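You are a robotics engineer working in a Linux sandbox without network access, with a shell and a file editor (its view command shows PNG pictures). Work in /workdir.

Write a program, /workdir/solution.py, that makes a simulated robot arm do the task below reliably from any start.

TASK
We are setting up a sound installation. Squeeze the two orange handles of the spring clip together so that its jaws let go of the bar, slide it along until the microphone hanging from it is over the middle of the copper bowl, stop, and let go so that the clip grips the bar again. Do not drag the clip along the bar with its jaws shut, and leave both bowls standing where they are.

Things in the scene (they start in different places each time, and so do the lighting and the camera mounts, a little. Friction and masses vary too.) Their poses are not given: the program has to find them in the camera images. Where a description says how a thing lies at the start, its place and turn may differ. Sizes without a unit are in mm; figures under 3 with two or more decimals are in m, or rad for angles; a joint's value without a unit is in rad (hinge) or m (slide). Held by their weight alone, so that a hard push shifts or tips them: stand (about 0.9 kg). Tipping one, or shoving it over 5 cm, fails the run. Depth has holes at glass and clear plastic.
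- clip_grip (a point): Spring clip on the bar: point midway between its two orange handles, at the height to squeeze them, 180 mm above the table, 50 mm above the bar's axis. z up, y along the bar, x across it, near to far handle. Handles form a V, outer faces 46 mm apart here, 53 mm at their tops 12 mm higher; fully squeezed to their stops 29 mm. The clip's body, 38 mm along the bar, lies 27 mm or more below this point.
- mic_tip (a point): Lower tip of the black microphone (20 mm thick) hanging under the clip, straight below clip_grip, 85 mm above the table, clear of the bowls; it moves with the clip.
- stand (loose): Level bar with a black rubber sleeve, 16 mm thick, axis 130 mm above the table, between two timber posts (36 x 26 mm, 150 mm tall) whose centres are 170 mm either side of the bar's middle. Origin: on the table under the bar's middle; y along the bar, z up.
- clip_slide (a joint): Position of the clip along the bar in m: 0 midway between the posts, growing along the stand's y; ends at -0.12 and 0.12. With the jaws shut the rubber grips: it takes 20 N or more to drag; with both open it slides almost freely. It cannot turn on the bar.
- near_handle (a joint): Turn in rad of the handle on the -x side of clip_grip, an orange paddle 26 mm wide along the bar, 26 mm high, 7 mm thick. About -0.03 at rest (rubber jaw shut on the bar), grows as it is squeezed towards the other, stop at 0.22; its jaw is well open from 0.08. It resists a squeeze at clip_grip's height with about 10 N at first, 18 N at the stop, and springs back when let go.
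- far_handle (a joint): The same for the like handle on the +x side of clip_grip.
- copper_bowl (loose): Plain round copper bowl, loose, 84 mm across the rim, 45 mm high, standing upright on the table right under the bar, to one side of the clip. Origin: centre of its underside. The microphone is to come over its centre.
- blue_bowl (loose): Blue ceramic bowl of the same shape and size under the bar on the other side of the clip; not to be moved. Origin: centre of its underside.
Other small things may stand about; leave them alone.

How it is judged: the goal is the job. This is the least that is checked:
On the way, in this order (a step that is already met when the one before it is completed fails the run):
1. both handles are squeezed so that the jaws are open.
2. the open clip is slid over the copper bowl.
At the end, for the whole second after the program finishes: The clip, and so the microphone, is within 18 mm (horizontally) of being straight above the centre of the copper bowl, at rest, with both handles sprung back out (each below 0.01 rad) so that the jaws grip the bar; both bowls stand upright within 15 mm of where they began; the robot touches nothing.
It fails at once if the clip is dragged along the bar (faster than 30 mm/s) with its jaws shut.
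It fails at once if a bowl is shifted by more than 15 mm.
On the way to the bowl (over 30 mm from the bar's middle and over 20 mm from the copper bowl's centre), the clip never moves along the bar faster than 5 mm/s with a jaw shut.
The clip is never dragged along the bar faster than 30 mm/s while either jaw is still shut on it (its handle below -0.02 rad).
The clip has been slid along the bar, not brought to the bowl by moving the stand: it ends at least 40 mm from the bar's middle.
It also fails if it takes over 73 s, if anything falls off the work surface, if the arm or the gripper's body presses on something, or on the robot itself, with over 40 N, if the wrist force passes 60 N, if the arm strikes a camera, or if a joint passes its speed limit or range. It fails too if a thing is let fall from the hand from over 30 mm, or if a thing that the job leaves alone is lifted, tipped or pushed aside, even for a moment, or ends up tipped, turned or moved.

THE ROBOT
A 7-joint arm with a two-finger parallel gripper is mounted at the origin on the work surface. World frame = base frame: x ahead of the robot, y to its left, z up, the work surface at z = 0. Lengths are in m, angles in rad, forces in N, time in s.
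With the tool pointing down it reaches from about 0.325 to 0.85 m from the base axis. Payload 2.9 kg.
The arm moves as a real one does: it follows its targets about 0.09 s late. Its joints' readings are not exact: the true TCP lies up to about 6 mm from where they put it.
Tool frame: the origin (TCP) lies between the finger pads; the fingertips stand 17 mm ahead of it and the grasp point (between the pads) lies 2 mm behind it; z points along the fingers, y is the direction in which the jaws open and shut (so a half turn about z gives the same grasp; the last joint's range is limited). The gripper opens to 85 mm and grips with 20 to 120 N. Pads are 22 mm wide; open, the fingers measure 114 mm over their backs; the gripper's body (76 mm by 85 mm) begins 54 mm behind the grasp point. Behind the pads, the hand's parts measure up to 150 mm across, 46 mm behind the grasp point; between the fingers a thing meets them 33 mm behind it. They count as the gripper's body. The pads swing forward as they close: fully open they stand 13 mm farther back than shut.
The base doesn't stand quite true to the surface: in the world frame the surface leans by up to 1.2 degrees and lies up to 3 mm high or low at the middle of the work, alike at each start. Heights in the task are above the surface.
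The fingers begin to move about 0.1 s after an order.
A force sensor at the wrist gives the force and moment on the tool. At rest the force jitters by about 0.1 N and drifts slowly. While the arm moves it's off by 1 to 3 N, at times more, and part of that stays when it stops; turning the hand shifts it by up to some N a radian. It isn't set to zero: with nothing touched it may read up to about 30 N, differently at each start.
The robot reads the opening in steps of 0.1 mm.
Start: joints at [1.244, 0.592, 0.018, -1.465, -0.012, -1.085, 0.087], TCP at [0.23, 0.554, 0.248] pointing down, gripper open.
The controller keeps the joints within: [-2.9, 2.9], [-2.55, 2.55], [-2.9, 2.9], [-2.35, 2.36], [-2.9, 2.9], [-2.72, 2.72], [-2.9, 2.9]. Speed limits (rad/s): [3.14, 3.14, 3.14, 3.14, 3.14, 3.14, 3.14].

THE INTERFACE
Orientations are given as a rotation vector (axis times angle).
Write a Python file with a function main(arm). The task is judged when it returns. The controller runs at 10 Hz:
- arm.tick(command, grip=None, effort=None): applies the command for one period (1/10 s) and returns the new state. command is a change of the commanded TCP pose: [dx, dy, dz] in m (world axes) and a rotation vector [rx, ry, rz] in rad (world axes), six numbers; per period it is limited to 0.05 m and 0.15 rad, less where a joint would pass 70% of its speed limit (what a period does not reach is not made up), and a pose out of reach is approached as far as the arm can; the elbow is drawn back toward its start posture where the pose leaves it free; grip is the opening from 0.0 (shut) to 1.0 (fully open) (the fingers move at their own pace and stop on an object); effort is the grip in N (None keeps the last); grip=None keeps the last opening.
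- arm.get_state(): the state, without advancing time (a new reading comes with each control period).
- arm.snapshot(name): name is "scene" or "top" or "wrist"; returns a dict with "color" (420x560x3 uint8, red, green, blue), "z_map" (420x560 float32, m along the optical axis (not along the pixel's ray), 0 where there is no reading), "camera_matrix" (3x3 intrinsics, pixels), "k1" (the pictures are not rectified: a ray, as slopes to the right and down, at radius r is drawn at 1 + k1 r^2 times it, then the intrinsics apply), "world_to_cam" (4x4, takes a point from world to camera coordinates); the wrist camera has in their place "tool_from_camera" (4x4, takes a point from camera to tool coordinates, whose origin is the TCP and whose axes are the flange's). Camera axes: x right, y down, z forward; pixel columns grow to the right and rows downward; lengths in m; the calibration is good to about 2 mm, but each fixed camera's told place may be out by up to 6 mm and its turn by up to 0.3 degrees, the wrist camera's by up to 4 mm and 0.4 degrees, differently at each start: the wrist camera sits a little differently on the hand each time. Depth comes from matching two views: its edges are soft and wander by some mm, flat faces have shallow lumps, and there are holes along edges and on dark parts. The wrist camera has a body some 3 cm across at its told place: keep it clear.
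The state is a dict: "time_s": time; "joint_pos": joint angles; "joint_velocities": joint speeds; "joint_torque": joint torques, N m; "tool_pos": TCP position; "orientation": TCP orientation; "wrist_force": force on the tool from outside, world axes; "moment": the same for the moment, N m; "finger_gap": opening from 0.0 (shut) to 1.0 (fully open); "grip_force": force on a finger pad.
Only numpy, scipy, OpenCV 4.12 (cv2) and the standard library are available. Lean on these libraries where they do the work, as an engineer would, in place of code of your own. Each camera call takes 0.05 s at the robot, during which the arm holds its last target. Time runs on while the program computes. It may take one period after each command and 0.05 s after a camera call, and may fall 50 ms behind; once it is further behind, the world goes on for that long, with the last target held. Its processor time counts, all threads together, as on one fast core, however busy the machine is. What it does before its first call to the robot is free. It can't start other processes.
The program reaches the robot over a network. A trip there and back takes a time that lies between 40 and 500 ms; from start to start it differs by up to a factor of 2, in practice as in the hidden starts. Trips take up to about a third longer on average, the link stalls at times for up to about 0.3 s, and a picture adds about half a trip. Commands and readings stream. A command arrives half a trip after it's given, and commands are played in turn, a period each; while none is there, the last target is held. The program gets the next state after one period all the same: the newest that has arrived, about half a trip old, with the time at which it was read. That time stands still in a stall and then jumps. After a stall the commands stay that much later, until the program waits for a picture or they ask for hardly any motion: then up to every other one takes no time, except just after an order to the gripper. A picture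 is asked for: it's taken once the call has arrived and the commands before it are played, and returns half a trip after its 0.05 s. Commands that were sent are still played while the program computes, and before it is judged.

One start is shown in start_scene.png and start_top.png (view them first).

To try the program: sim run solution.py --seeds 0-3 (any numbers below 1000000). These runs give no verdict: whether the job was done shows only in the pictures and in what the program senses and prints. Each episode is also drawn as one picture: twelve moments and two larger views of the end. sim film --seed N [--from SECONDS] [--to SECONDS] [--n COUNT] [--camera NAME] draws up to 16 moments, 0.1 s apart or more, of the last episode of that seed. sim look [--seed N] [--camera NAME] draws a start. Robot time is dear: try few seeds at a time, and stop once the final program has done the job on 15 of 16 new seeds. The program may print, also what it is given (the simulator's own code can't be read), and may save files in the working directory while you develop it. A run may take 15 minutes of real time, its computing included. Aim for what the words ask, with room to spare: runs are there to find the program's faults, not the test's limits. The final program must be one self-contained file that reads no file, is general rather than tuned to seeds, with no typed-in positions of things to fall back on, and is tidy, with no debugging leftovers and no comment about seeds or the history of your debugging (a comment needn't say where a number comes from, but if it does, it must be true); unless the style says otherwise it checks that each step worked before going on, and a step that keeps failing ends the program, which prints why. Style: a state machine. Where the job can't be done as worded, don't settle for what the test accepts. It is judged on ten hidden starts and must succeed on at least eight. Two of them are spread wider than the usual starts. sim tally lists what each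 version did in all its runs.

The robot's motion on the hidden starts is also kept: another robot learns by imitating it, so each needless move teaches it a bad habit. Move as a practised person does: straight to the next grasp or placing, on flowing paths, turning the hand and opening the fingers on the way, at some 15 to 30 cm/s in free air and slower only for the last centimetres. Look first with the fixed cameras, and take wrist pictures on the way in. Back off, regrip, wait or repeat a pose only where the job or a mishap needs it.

View /workdir/start_scene.png

View /workdir/start_top.png

```bash
cd /workdir; ls -la; sim --help; sim run --help; sim look --help; sim film --help; nproc
```

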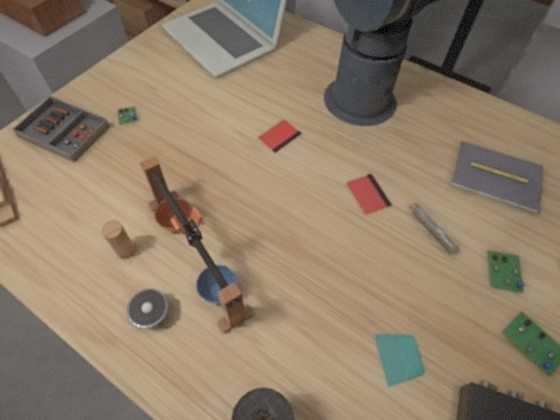

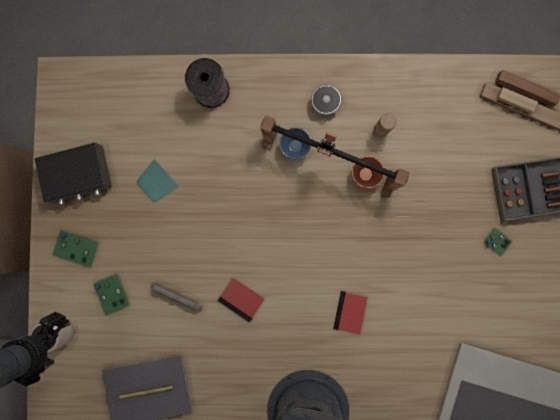

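```text
total 616
drwxr-xr-x  3 agent agent   4096 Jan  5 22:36 .
drwxr-xr-x 23 root  root    4096 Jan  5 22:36 ..
drwxr-xr-x  2 agent agent   4096 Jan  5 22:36 pics
-rw-r--r--  1 agent agent 326008 Jan  1  1970 start_scene.png
-rw-r--r--  1 agent agent 289721 Jan  1  1970 start_top.png
usage: sim [-h] {run,look,film,tally} ...

positional arguments:
  {run,look,film,tally}

options:
  -h, --help            show this help message and exit
usage: sim run [-h] [--seeds SEEDS] [--film] program

positional arguments:
  program

options:
  -h, --help     show this help message and exit
  --seeds SEEDS
  --film
usage: sim look [-h] [--seed SEED] [--camera CAMERA]

options:
  -h, --help       show this help message and exit
  --seed SEED
  --camera CAMERA
usage: sim film [-h] [--seed SEED] [--from START] [--to STOP] [--n N]
                [--camera CAMERA]

options:
  -h, --help       show this help message and exit
  --seed SEED
  --from START
  --to STOP
  --n N
  --camera CAMERA
4
```

```bash
cd /workdir; mkdir -p data; cat > grab.py <<'E'
import pickle, time, numpy as np, os
def main(arm):
    d={'state':arm.get_state()}
    for n in ('top','scene','wrist'):
        d[n]=arm.snapshot(n); print(n, arm.get_state()['time_s'])
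    k=len(os.listdir('/workdir/data'))
    name='/workdir/data/g_%d.pkl'%(abs(int(d['top']['world_to_cam'][0,3]*1e7)))
    pickle.dump(d,open(name,'wb')); print(name)
    np.set_printoptions(precision=4,suppress=True)
    print(d['state'])
    for n in ('top','scene','wrist'):
        print({k:v for k,v in d[n].items() if k not in('color','z_map')})
E
sim run grab.py --seeds 0-5; ls data pics
```

```text
seed 0: ran (3.83 s)
  peaks (forces smoothed over 0.04 s; joint_speed as a share of its limit): {'wrist_N': 0.15, 'joint_speed': 0.0}
  printed:
    top 0.5583
    scene 1.3667
    wrist 2.2667
    /workdir/data/g_331091.pkl
    {'time_s': 0.0, 'joint_pos': array([ 1.2438,  0.592 ,  0.02  , -1.4713, -0.0105, -1.0849,  0.0872]), 'joint_velocities': array([-0.0065, -0.0017, -0.0051, -0.0001, -0.0003,  0.0018, -0.0001]), 'joint_torque': array([  -1.5491, -126.2098,   -7.3934,   22.5727,   -1.8123,   -0.0296,
              0.004 ]), 'tool_pos': array([0.2279, 0.5516, 0.2459]), 'orientation': array([ 2.61  ,  1.744 , -0.0098]), 'wrist_force': array([ 3.037 ,  5.5925, -9.3518]), 'moment': array([ 0.1338, -0.1776, -0.066 ]), 'grip_force': 0.0, 'finger_gap': 1.0}
    {'camera_matrix': array([[478.0251,   0.    , 284.6612],
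           [  0.    , 478.0251, 204.5475],
           [  0.    ,   0.    ,   1.    ]]), 'k1': -0.05194545285238581, 'world_to_cam': array([[-0.0073, -1.    ,  0.0007,  0.0331],
           [-0.9988,  0.0073, -0.0487,  0.5351],
           [ 0.0487, -0.001 , -0.9988,  1.2421],
           [ 0.    ,  0.    ,  0.    ,  1.    ]])}
    {'camera_matrix': array([[403.3976,   0.    , 275.5962],
           [  0.    , 403.3976, 207.562 ],
           [  0.    ,   0.    ,   1.    ]]), 'k1': -0.025559677577987702, 'world_to_cam': array([[-0.578 ,  0.8159,  0.0158,  0.2601],
           [ 0.6852,  0.4958, -0.5335, -0.3108],
           [-0.4431, -0.2975, -0.8456,  1.1672],
           [ 0.    ,  0.    ,  0.    ,  1.    ]])}
    {'camera_matrix': array([[369.0429,   0.    , 280.4024],
           [  0.    , 369.0429, 205.8651],
           [  0.    ,   0.    ,   1.    ]]), 'k1': 0.027088404035895387, 'tool_from_camera': array([[ 0.0005, -0.962 , -0.273 ,  0.0688],
           [ 1.    ,  0.0007, -0.0003,  0.0078],
           [ 0.0005, -0.273 ,  0.962 , -0.1257],
           [ 0.    ,  0.    ,  0.    ,  1.    ]])}
seed 1: ran (3.31 s)
  peaks (forces smoothed over 0.04 s; joint_speed as a share of its limit): {'wrist_N': 0.15, 'joint_speed': 0.0}
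  printed:
    top 0.4583
    scene 1.0917
    wrist 1.7917
    /workdir/data/g_547285.pkl
    {'time_s': 0.0, 'joint_pos': array([ 1.2438,  0.592 ,  0.02  , -1.4713, -0.0105, -1.0849,  0.0872]), 'joint_velocities': array([-0.0063, -0.0011, -0.0024,  0.0011, -0.0002,  0.0007,  0.0003]), 'joint_torque': array([  -1.5485, -126.2054,   -7.3913,   22.5779,   -1.8084,   -0.0279,
              0.0039]), 'tool_pos': array([0.2279, 0.5516, 0.2459]), 'orientation': array([ 2.61  ,  1.7441, -0.0098]), 'wrist_force': array([ 0.7652, -5.5059, -2.4162]), 'moment': array([-0.054 ,  0.0077, -0.0641]), 'grip_force': 0.0, 'finger_gap': 1.0}
    {'camera_matrix': array([[478.0251,   0.    , 284.6612],
           [  0.    , 478.0251, 204.5475],
           [  0.    ,   0.    ,   1.    ]]), 'k1': -0.05194545285238581, 'world_to_cam': array([[-0.0202, -0.9998, -0.0035,  0.0547],
           [-0.9981,  0.0204, -0.0586,  0.5308],
           [ 0.0587,  0.0023, -0.9983,  1.2588],
           [ 0.    ,  0.    ,  0.    ,  1.    ]])}
    {'camera_matrix': array([[403.3976,   0.    , 275.5962],
           [  0.    , 403.3976, 207.562 ],
           [  0.    ,   0.    ,   1.    ]]), 'k1': -0.025559677577987702, 'world_to_cam': array([[-0.5225,  0.8525,  0.0133,  0.2226],
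           [ 0.7151,  0.4467, -0.5377, -0.3322],
           [-0.4644, -0.2715, -0.843 ,  1.1391],
           [ 0.    ,  0.    ,  0.    ,  1.    ]])}
    {'camera_matrix': array([[369.0429,   0.    , 280.4024],
           [  0.    , 369.0429, 205.8651],
           [  0.    ,   0.    ,   1.    ]]), 'k1': 0.027088404035895387, 'tool_from_camera': array([[ 0.0005, -0.962 , -0.273 ,  0.0688],
           [ 1.    ,  0.0007, -0.0003,  0.0078],
           [ 0.0005, -0.273 ,  0.962 , -0.1257],
           [ 0.    ,  0.    ,  0.    ,  1.    ]])}
seed 2: ran (3.79 s)
  peaks (forces smoothed over 0.04 s; joint_speed as a share of its limit): {'wrist_N': 0.15, 'joint_speed': 0.0}
  printed:
    top 0.5583
    scene 1.3833
    wrist 2.1917
    /workdir/data/g_201207.pkl
    {'time_s': 0.0, 'joint_pos': array([ 1.2438,  0.592 ,  0.02  , -1.4713, -0.0105, -1.0849,  0.0872]), 'joint_velocities': array([-0.0043, -0.0006, -0.0031, -0.0011, -0.0003, -0.    , -0.0001]), 'joint_torque': array([  -1.5492, -126.2094,   -7.3978,   22.5727,   -1.8111,   -0.0293,
             -0.0007]), 'tool_pos': array([0.2279, 0.5516, 0.2459]), 'orientation': array([ 2.61  ,  1.7441, -0.0098]), 'wrist_force': array([-0.2293, -1.9547, -8.0719]), 'moment': array([ 0.0759,  0.1149, -0.0323]), 'grip_force': 0.0, 'finger_gap': 1.0}
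    {'camera_matrix': array([[478.0251,   0.    , 284.6612],
           [  0.    , 478.0251, 204.5475],
           [  0.    ,   0.    ,   1.    ]]), 'k1': -0.05194545285238581, 'world_to_cam': array([[ 0.0149, -0.9996,  0.0238,  0.0201],
           [-0.9984, -0.0162, -0.0538,  0.5383],
           [ 0.0542, -0.023 , -0.9983,  1.2668],
           [ 0.    ,  0.    ,  0.    ,  1.    ]])}
    {'camera_matrix': array([[403.3976,   0.    , 275.5962],
           [  0.    , 403.3976, 207.562 ],
           [  0.    ,   0.    ,   1.    ]]), 'k1': -0.025559677577987702, 'world_to_cam': array([[-0.5787,  0.8155, -0.0035,  0.2825],
           [ 0.6818,  0.4815, -0.5508, -0.3135],
           [-0.4475, -0.3211, -0.8346,  1.1674],
           [ 0.    ,  0.    ,  0.    ,  1.    ]])}
    {'camera_matrix': array([[369.0429,   0.    , 280.4024],
           [  0.    , 369.0429, 205.8651],
           [  0.    ,   0.    ,   1.    ]]), 'k1': 0.027088404035895387, 'tool_from_camera': array([[ 0.0005, -0.962 , -0.273 ,  0.0688],
           [ 1.    ,  0.0007, -0.0003,  0.0078],
           [ 0.0005, -0.273 ,  0.962 , -0.1256],
           [ 0.    ,  0.    ,  0.    ,  1.    ]])}
seed 3: ran (3.49 s)
  peaks (forces smoothed over 0.04 s; joint_speed as a share of its limit): {'wrist_N': 0.15, 'joint_speed': 0.0}
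  printed:
    top 0.5167
    scene 1.2333
    wrist 1.9417
    /workdir/data/g_443301.pkl
    {'time_s': 0.0, 'joint_pos': array([ 1.2438,  0.592 ,  0.02  , -1.4713, -0.0105, -1.0849,  0.0872]), 'joint_velocities': array([-0.005 , -0.0003, -0.0042, -0.0008, -0.001 , -0.0012, -0.0003]), 'joint_torque': array([  -1.5447, -126.2075,   -7.3956,   22.5687,   -1.8112,   -0.0268,
              0.0048]), 'tool_pos': array([0.2279, 0.5516, 0.2459]), 'orientation': array([ 2.61  ,  1.744 , -0.0098]), 'wrist_force': array([2.6927, 0.1098, 0.4871]), 'moment': array([ 0.0006, -0.0426, -0.0259]), 'grip_force': 0.0, 'finger_gap': 1.0}
    {'camera_matrix': array([[478.0251,   0.    , 284.6612],
           [  0.    , 478.0251, 204.5475],
           [  0.    ,   0.    ,   1.    ]]), 'k1': -0.05194545285238581, 'world_to_cam': array([[ 0.0233, -0.9997, -0.0111,  0.0443],
           [-0.9994, -0.023 , -0.0242,  0.5135],
           [ 0.0239,  0.0117, -0.9996,  1.2814],
           [ 0.    ,  0.    ,  0.    ,  1.    ]])}
    {'camera_matrix': array([[403.3976,   0.    , 275.5962],
           [  0.    , 403.3976, 207.562 ],
           [  0.    ,   0.    ,   1.    ]]), 'k1': -0.025559677577987702, 'world_to_cam': array([[-0.5613,  0.8276,  0.0029,  0.2705],
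           [ 0.6947,  0.4731, -0.5418, -0.3214],
           [-0.4498, -0.3021, -0.8405,  1.1646],
           [ 0.    ,  0.    ,  0.    ,  1.    ]])}
    {'camera_matrix': array([[369.0429,   0.    , 280.4024],
           [  0.    , 369.0429, 205.8651],
           [  0.    ,   0.    ,   1.    ]]), 'k1': 0.027088404035895387, 'tool_from_camera': array([[ 0.0005, -0.962 , -0.273 ,  0.0688],
           [ 1.    ,  0.0007, -0.0003,  0.0078],
           [ 0.0005, -0.273 ,  0.962 , -0.1257],
           [ 0.    ,  0.    ,  0.    ,  1.    ]])}
seed 4: ran (3.84 s)
  peaks (forces smoothed over 0.04 s; joint_speed as a share of its limit): {'wrist_N': 0.15, 'joint_speed': 0.0}
  printed:
    top 0.6167
    scene 1.4333
    wrist 2.2
    /workdir/data/g_443231.pkl
    {'time_s': 0.0, 'joint_pos': array([ 1.2438,  0.592 ,  0.02  , -1.4713, -0.0105, -1.0849,  0.0872]), 'joint_velocities': array([-0.0055, -0.0017, -0.0045,  0.0003, -0.0005, -0.0006, -0.0003]), 'joint_torque': array([  -1.5476, -126.2129,   -7.3971,   22.5735,   -1.8132,   -0.0236,
             -0.0018]), 'tool_pos': array([0.2279, 0.5516, 0.2459]), 'orientation': array([ 2.61  ,  1.7441, -0.0098]), 'wrist_force': array([-6.8383, -0.6817, -2.0054]), 'moment': array([ 0.0185,  0.2008, -0.0638]), 'grip_force': 0.0, 'finger_gap': 1.0}
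    {'camera_matrix': array([[478.0251,   0.    , 284.6612],
           [  0.    , 478.0251, 204.5475],
           [  0.    ,   0.    ,   1.    ]]), 'k1': -0.05194545285238581, 'world_to_cam': array([[ 0.0119, -0.9998, -0.0169,  0.0443],
           [-0.998 , -0.0108, -0.0626,  0.5383],
           [ 0.0625,  0.0177, -0.9979,  1.2595],
           [ 0.    ,  0.    ,  0.    ,  1.    ]])}
    {'camera_matrix': array([[403.3976,   0.    , 275.5962],
           [  0.    , 403.3976, 207.562 ],
           [  0.    ,   0.    ,   1.    ]]), 'k1': -0.025559677577987702, 'world_to_cam': array([[-0.5362,  0.8441,  0.0043,  0.2198],
           [ 0.696 ,  0.4449, -0.5636, -0.3067],
           [-0.4776, -0.2992, -0.826 ,  1.1833],
           [ 0.    ,  0.    ,  0.    ,  1.    ]])}
    {'camera_matrix': array([[369.0429,   0.    , 280.4024],
           [  0.    , 369.0429, 205.8651],
           [  0.    ,   0.    ,   1.    ]]), 'k1': 0.027088404035895387, 'tool_from_camera': array([[ 0.0005, -0.962 , -0.273 ,  0.0688],
           [ 1.    ,  0.0007, -0.0003,  0.0078],
           [ 0.0005, -0.273 ,  0.962 , -0.1257],
           [ 0.    ,  0.    ,  0.    ,  1.    ]])}
seed 5: ran (3.85 s)
  peaks (forces smoothed over 0.04 s; joint_speed as a share of its limit): {'wrist_N': 0.15, 'joint_speed': 0.0}
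  printed:
    top 0.5917
    scene 1.4083
    wrist 2.2667
    /workdir/data/g_394710.pkl
    {'time_s': 0.0, 'joint_pos': array([ 1.2438,  0.592 ,  0.02  , -1.4713, -0.0105, -1.0849,  0.0872]), 'joint_velocities': array([-0.0058, -0.0023, -0.0035, -0.0001, -0.0004, -0.0021, -0.0011]), 'joint_torque': array([  -1.5458, -126.214 ,   -7.3932,   22.5667,   -1.814 ,   -0.0304,
              0.0057]), 'tool_pos': array([0.2279, 0.5516, 0.2459]), 'orientation': array([ 2.61  ,  1.7441, -0.0098]), 'wrist_force': array([ 1.178 , -6.5408, -1.3157]), 'moment': array([-0.3895, -0.121 ,  0.2779]), 'grip_force': 0.0, 'finger_gap': 1.0}
    {'camera_matrix': array([[478.0251,   0.    , 284.6612],
           [  0.    , 478.0251, 204.5475],
           [  0.    ,   0.    ,   1.    ]]), 'k1': -0.05194545285238581, 'world_to_cam': array([[-0.016 , -0.9997,  0.0163,  0.0395],
           [-0.9989,  0.0153, -0.0439,  0.5216],
           [ 0.0436, -0.017 , -0.9989,  1.2581],
           [ 0.    ,  0.    ,  0.    ,  1.    ]])}
    {'camera_matrix': array([[403.3976,   0.    , 275.5962],
           [  0.    , 403.3976, 207.562 ],
           [  0.    ,   0.    ,   1.    ]]), 'k1': -0.025559677577987702, 'world_to_cam': array([[-0.5956,  0.803 ,  0.0211,  0.2888],
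           [ 0.6723,  0.5128, -0.5339, -0.3096],
           [-0.4395, -0.3038, -0.8453,  1.1525],
           [ 0.    ,  0.    ,  0.    ,  1.    ]])}
    {'camera_matrix': array([[369.0429,   0.    , 280.4024],
           [  0.    , 369.0429, 205.8651],
           [  0.    ,   0.    ,   1.    ]]), 'k1': 0.027088404035895387, 'tool_from_camera': array([[ 0.0005, -0.962 , -0.273 ,  0.0688],
           [ 1.    ,  0.0007, -0.0003,  0.0078],
           [ 0.0005, -0.273 ,  0.962 , -0.1257],
           [ 0.    ,  0.    ,  0.    ,  1.    ]])}
6 run
data:
g_201207.pkl
g_331091.pkl
g_394710.pkl
g_443231.pkl
g_443301.pkl
g_547285.pkl

pics:
```

```bash
cd /workdir; cd data; mv g_331091.pkl s0.pkl; mv g_547285.pkl s1.pkl; mv g_201207.pkl s2.pkl; mv g_443301.pkl s3.pkl; mv g_443231.pkl s4.pkl; mv g_394710.pkl s5.pkl; cd ..
cat > v.py <<'E'
import pickle,cv2,numpy as np
D=[pickle.load(open(f'data/s{i}.pkl','rb')) for i in range(6)]
for n in('top','scene'):
    im=np.vstack([np.hstack([d[n]['color'] for d in D[r*3:r*3+3]]) for r in range(2)])
    cv2.imwrite(f'pics/{n}.png',im[...,::-1])
E
python3 v.py; python3 -c "import matplotlib; print(matplotlib.__version__)"; sim look --seed 7; sim look --seed 7 --camera xx
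```

View /workdir/pics/top.png

View /workdir/pics/scene.png

```text
picture: /workdir/pics/look_1.png
Traceback (most recent call last):
  File "<string>", line 1, in <module>
    import matplotlib; print(matplotlib.__version__)
    ^^^^^^^^^^^^^^^^^
ModuleNotFoundError: No module named 'matplotlib'
refused: cameras: scene, top, wrist
```

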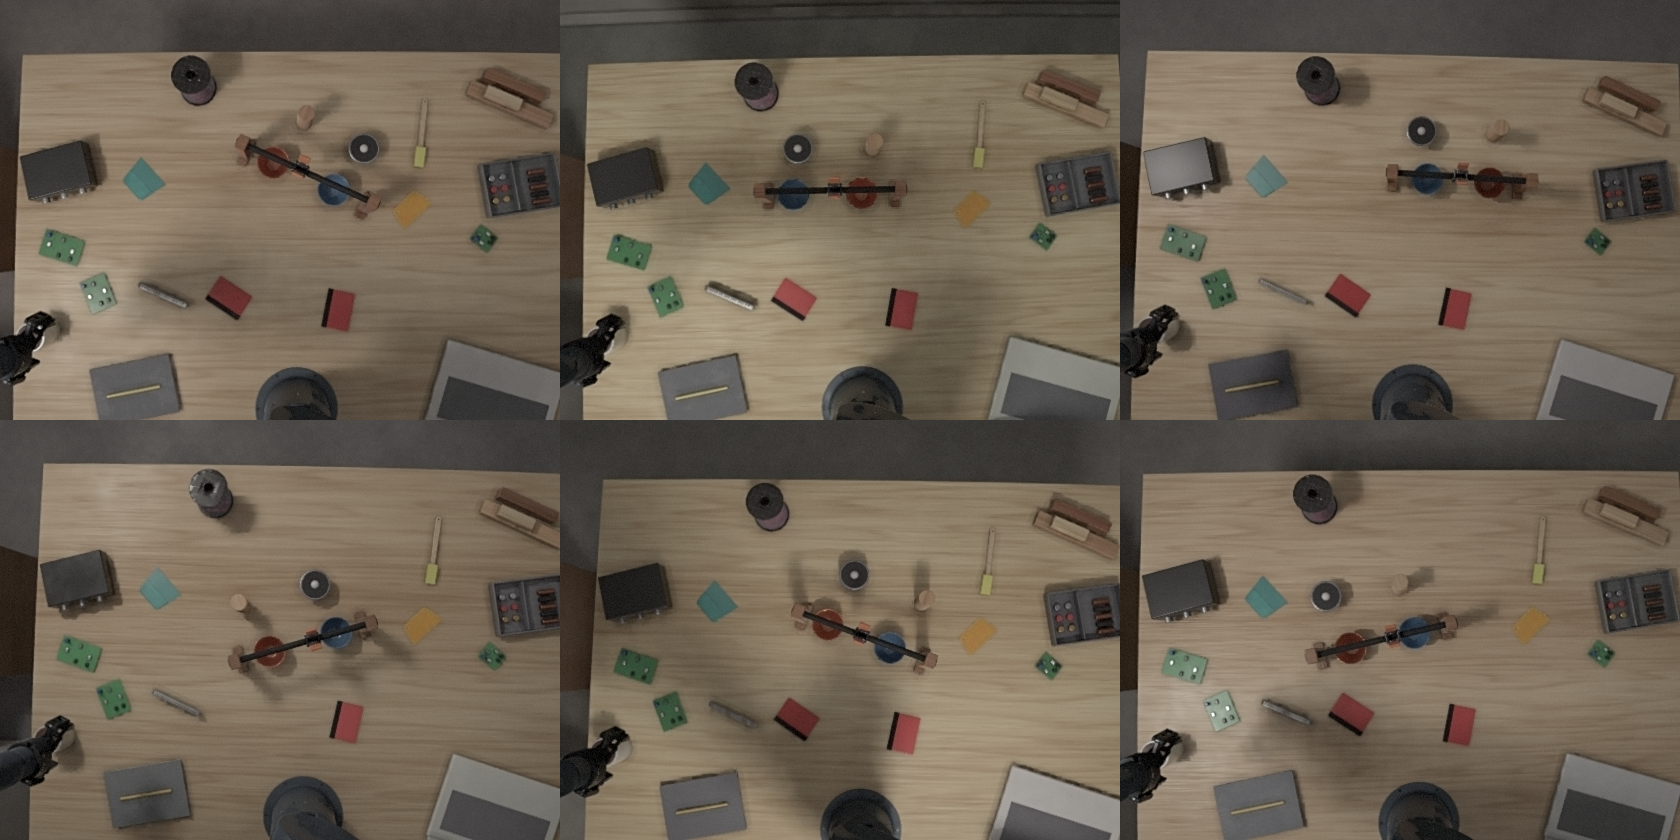

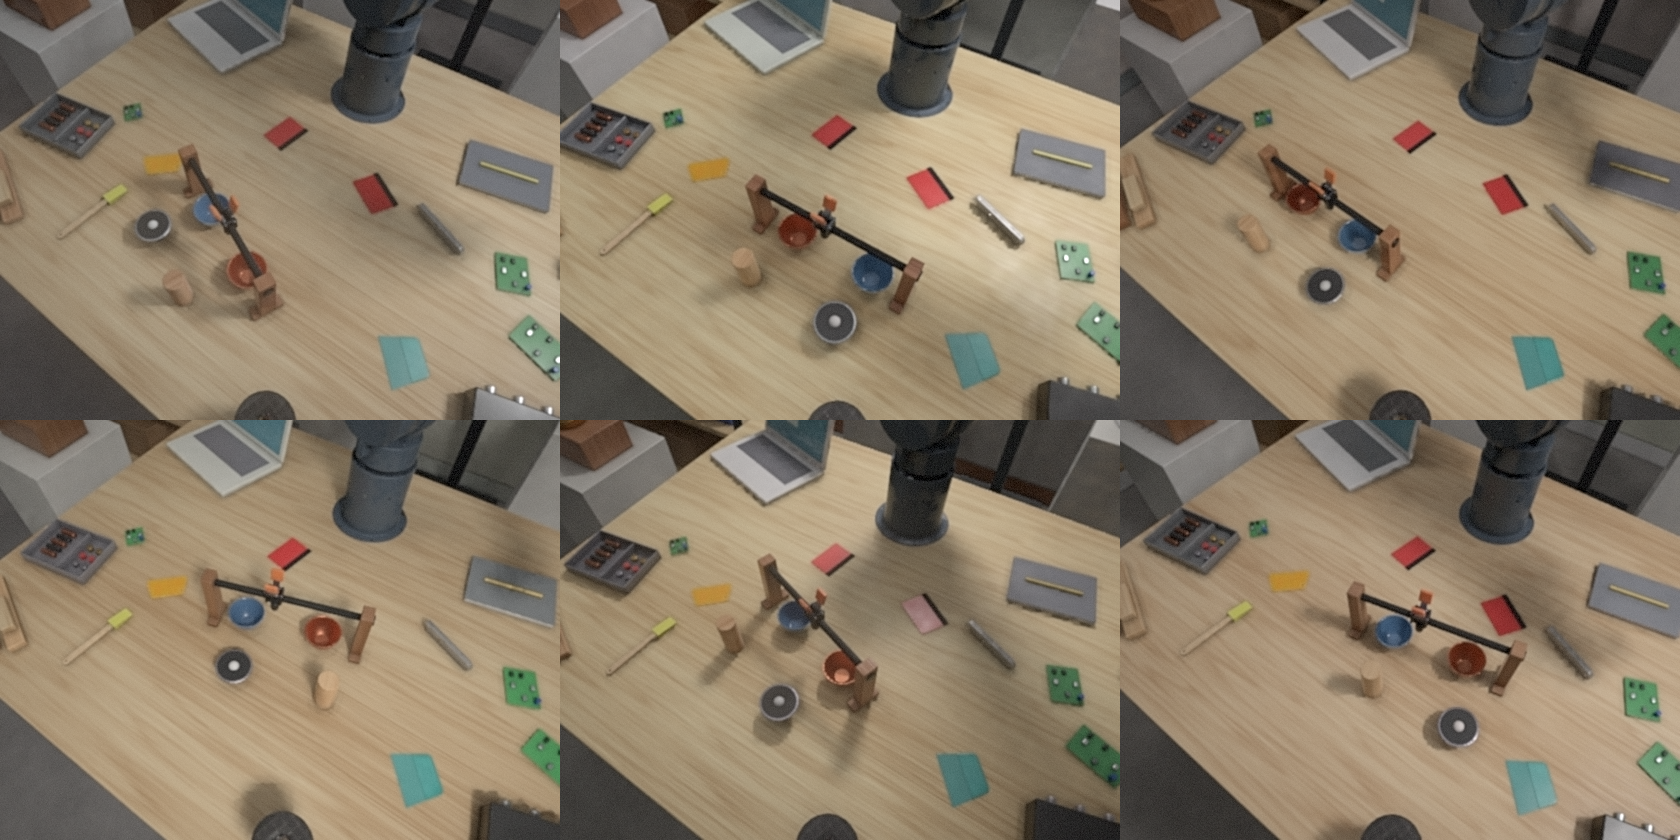

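```bash
cd /workdir; cat > common.py <<'E'
import pickle,cv2,numpy as np
def rays(s):
    K=s['camera_matrix'];h,w=s['z_map'].shape
    u,v=np.meshgrid(np.arange(w),np.arange(h))
    xd=(u-K[0,2])/K[0,0];yd=(v-K[1,2])/K[1,1];x,y=xd,yd
    for _ in range(5):
        f=1+s['k1']*(x*x+y*y);x,y=xd/f,yd/f
    return np.dstack([x,y,np.ones_like(x)])
def cloud(s,T=None):
    if T is None:T=np.linalg.inv(s['world_to_cam'])
    return (rays(s)*s['z_map'][...,None])@T[:3,:3].T+T[:3,3]
E
cat > v2.py <<'E'
from common import *
rows=[]
for i,n,(cx,cy) in [(0,'top',(308,175)),(3,'top',(305,225)),(4,'top',(305,215)),(1,'scene',(275,240))]:
    d=pickle.load(open(f'data/s{i}.pkl','rb'));s=d[n];P=cloud(s)
    H=cv2.applyColorMap(np.clip((P[...,2]+.02)/.23*255,0,255).astype('u1'),cv2.COLORMAP_TURBO);H[s['z_map']==0]=0
    sl=np.s_[cy-50:cy+50,cx-95:cx+95]
    rows.append(cv2.resize(np.hstack([s['color'][...,::-1][sl],H[sl]]),None,fx=4,fy=4,interpolation=cv2.INTER_NEAREST))
cv2.imwrite('pics/z.png',np.vstack(rows))
E
python3 v2.py
```

View /workdir/pics/z.png

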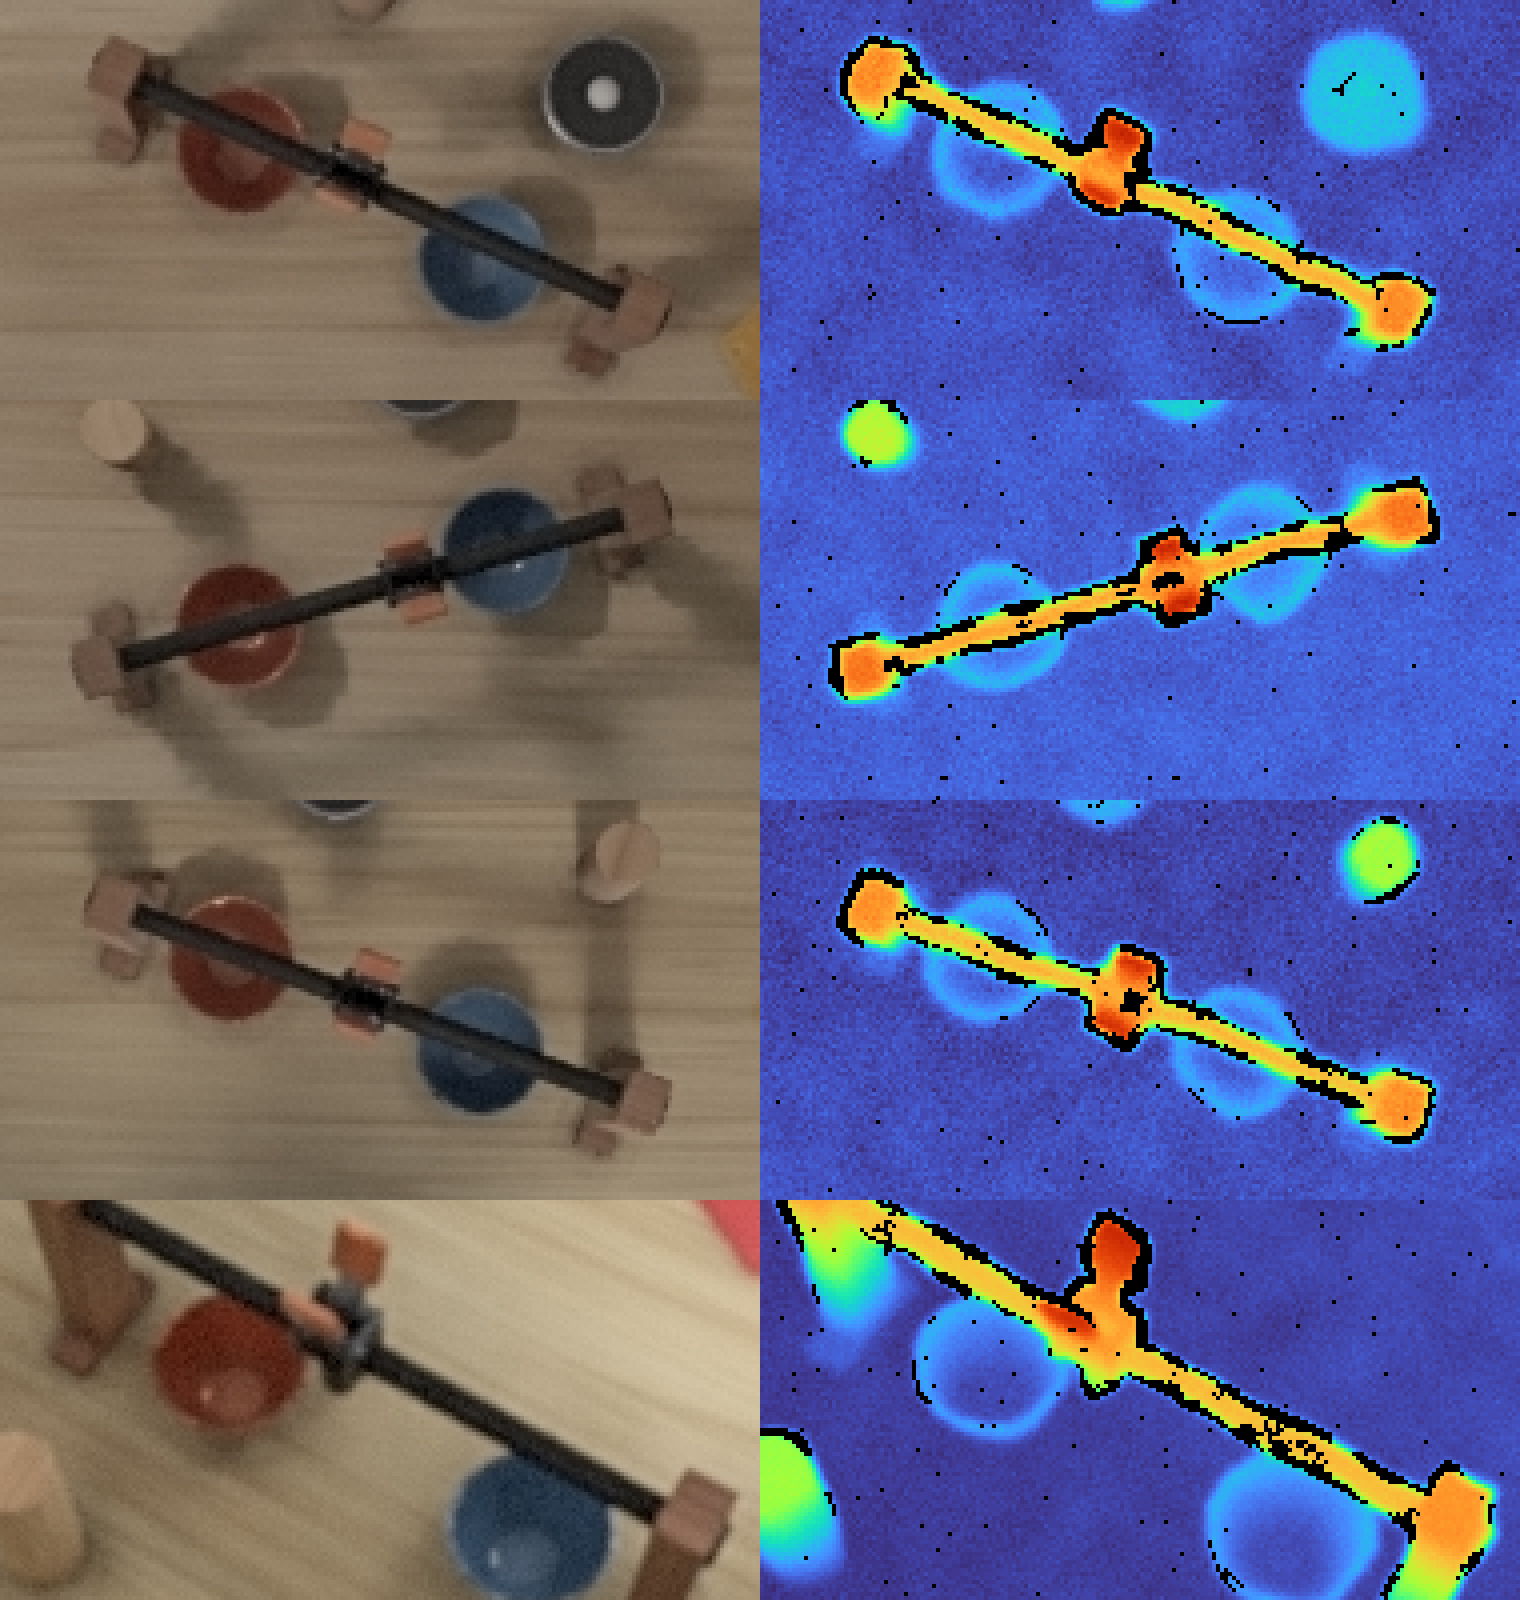

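```bash
cd /workdir; cat > per.py <<'E'
import cv2
import numpy as np
from scipy import ndimage
from scipy.spatial.transform import Rotation

BAR_HEIGHT = 0.130
BAR_RADIUS = 0.008
STAND_LENGTH = 0.366
GRIP_HEIGHT = 0.180
HANDLE_TOP = 0.192
BOWL_RADIUS = 0.042
BOWL_HEIGHT = 0.045

class StepFailed(Exception):
    """A step did not give the result it should."""

def unit(v):
    return v / np.linalg.norm(v)

class View:
    """One colour and depth picture, placed in the world."""

    def __init__(self, shot, world_from_camera):
        self.color = shot["color"].astype(np.float32)
        self.matrix = np.asarray(shot["camera_matrix"], float)
        self.k1 = shot["k1"]
        self.axes, self.eye = world_from_camera[:3, :3], world_from_camera[:3, 3]
        rows, cols = np.nonzero(shot["z_map"] > 0)
        pixels = np.column_stack([cols, rows]).astype(np.float32)[:, None]
        slopes = cv2.undistortPoints(pixels, self.matrix, np.array([self.k1, 0, 0, 0]))[:, 0]
        rays = np.column_stack([slopes, np.ones(len(slopes))])
        self.points = self.eye + (rays * shot["z_map"][rows, cols, None]) @ self.axes.T
        self.point_colors = self.color[rows, cols]

    def colors_at(self, grid):
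        """Colours seen at a 2-D grid of world points; NaN outside the picture."""
        local = (grid - self.eye) @ self.axes
        slopes = local[..., :2] / local[..., 2:]
        slopes *= 1 + self.k1 * np.sum(slopes ** 2, axis=-1, keepdims=True)
        pixels = (slopes * self.matrix.diagonal()[:2] + self.matrix[:2, 2]).astype(np.float32)
        return cv2.remap(self.color, pixels, None, cv2.INTER_LINEAR, borderValue=(np.nan,) * 3)

class Frame:
    """Frame on the table: x across the bar, y along it, z up from the surface."""

    def __init__(self, origin, along, up):
        self.origin, self.up = origin, up
        self.across = unit(np.cross(along, up))
        self.along = np.cross(up, self.across)
        self.axes = np.column_stack([self.across, self.along, up])

    def local(self, points):
        return (points - self.origin) @ self.axes

    def world(self, x, y, z):
        return self.origin + np.stack(np.broadcast_arrays(x, y, z), axis=-1) @ self.axes.T

def find_table(view):
    points = view.points[::11]
    reach = np.hypot(points[:, 0], points[:, 1])
    points = points[(reach > 0.2) & (reach < 0.9) & (points[:, 0] > 0)]
    design = np.column_stack([points[:, :2], np.ones(len(points))])
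    plane = np.zeros(3)
    for band in (0.03, 0.012, 0.006, 0.006):
        near = np.abs(points[:, 2] - design @ plane) < band
        if near.sum() < 500:
            raise StepFailed("the table is not in view")
        plane = np.linalg.lstsq(design[near], points[near, 2], rcond=None)[0]
    return Frame(np.array([0, 0, plane[2]]), np.array([0., 1, 0]), unit(np.array([-plane[0], -plane[1], 1])))

def find_stand(view, table):
    cell = 0.005
    points = table.local(view.points)
    points = points[(points[:, 2] > 0.12) & (points[:, 2] < 0.16) & (np.abs(points[:, :2]).max(axis=1) < 0.99)]
    cells = tuple(((points[:, :2] + 1) / cell).astype(int).T)
    taken = np.zeros((int(2 / cell),) * 2, np.uint8)
    taken[cells] = 1
    labels = cv2.connectedComponents(cv2.dilate(taken, np.ones((5, 5), np.uint8)))[1][cells]
    best=None
    for label in np.flatnonzero(np.bincount(labels) > 200):
        xy = points[labels == label, :2]
        line = cv2.fitLine(xy.astype(np.float32), cv2.DIST_L1, 0, 1e-4, 1e-4).ravel().astype(float)
        along = (xy - line[2:]) @ line[:2]
        on_line = np.abs((xy - line[2:]) @ [line[1], -line[0]]) < 0.025
        ends = np.percentile(along[on_line], [0.5, 99.5])
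        if on_line.mean() > 0.7 and abs(np.ptp(ends) - STAND_LENGTH) < 0.03:
            return Frame(table.world(*(line[2:] + ends.mean() * line[:2]), 0), table.axes[:, :2] @ line[:2], table.up)
    raise StepFailed("the stand is not in view")

def ortho(view,f,h,xr=.07,yr=.2,res=.0005):
    return view.colors_at(f.world(np.arange(-xr,xr,res)[:,None],np.arange(-yr,yr,res)[None],h))
E
cat > t.py <<'E'
from per import *
import pickle,time
np.set_printoptions(precision=4,suppress=True)
rows=[]
for i in range(6):
    d=pickle.load(open(f'data/s{i}.pkl','rb'))
    for n in('top','scene'):
        t=time.time();v=View(d[n],np.linalg.inv(d[n]['world_to_cam']));tb=find_table(v);f=find_stand(v,tb)
        print(i,n,tb.up,f.origin,np.degrees(np.arctan2(f.along[1],f.along[0]))%180,time.time()-t)
        if n=='top':rows.append(np.hstack([ortho(v,f,h) for h in(.045,.188)]))
cv2.imwrite('pics/z.png',np.nan_to_num(np.vstack(rows))[...,::-1]*1.4)
E
python3 t.py
```

View /workdir/pics/z.png

```text
0 top [ 0.0131 -0.0031  0.9999] [ 0.604  -0.023  -0.0007] 64.94913458209682 0.06437563896179199
0 scene [ 0.0177 -0.0052  0.9998] [ 0.5956 -0.0271  0.0045] 65.35880222537247 0.0509798526763916
1 top [ 0.0138 -0.0068  0.9999] [ 0.5593  0.0834 -0.0005] 89.71339213093779 0.04162001609802246
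1 scene [ 0.012  -0.0045  0.9999] [ 0.5673  0.068  -0.0056] 90.090515138804 0.046718597412109375
2 top [ 0.0094 -0.0021  1.    ] [ 0.6004 -0.1088  0.003 ] 87.20563514758022 0.03939342498779297
2 scene [ 0.0127 -0.0069  0.9999] [ 0.5956 -0.1047 -0.0039] 87.11774974371549 0.046779632568359375
3 top [0.0131 0.0018 0.9999] [0.4666 0.0091 0.0053] 107.5561878594075 0.039137840270996094
3 scene [ 0.0114 -0.0001  0.9999] [ 0.4697  0.0172 -0.0015] 107.24766728202468 0.043025970458984375
4 top [ 0.0149 -0.0013  0.9999] [ 0.5011  0.001  -0.0016] 70.28125947648228 0.03906655311584473
4 scene [ 0.0156 -0.0031  0.9999] [0.5077 0.0032 0.0067] 70.54125888546834 0.0464174747467041
5 top [ 0.0135 -0.002   0.9999] [0.4802 0.0912 0.0078] 102.57564674063211 0.039659738540649414
5 scene [0.0159 0.0002 0.9999] [0.4843 0.0886 0.0016] 102.79847936767781 0.04576444625854492
[ WARN:0@0.910] global loadsave.cpp:1063 imwrite_ Unsupported depth image for selected encoder is fallbacked to CV_8U.
```

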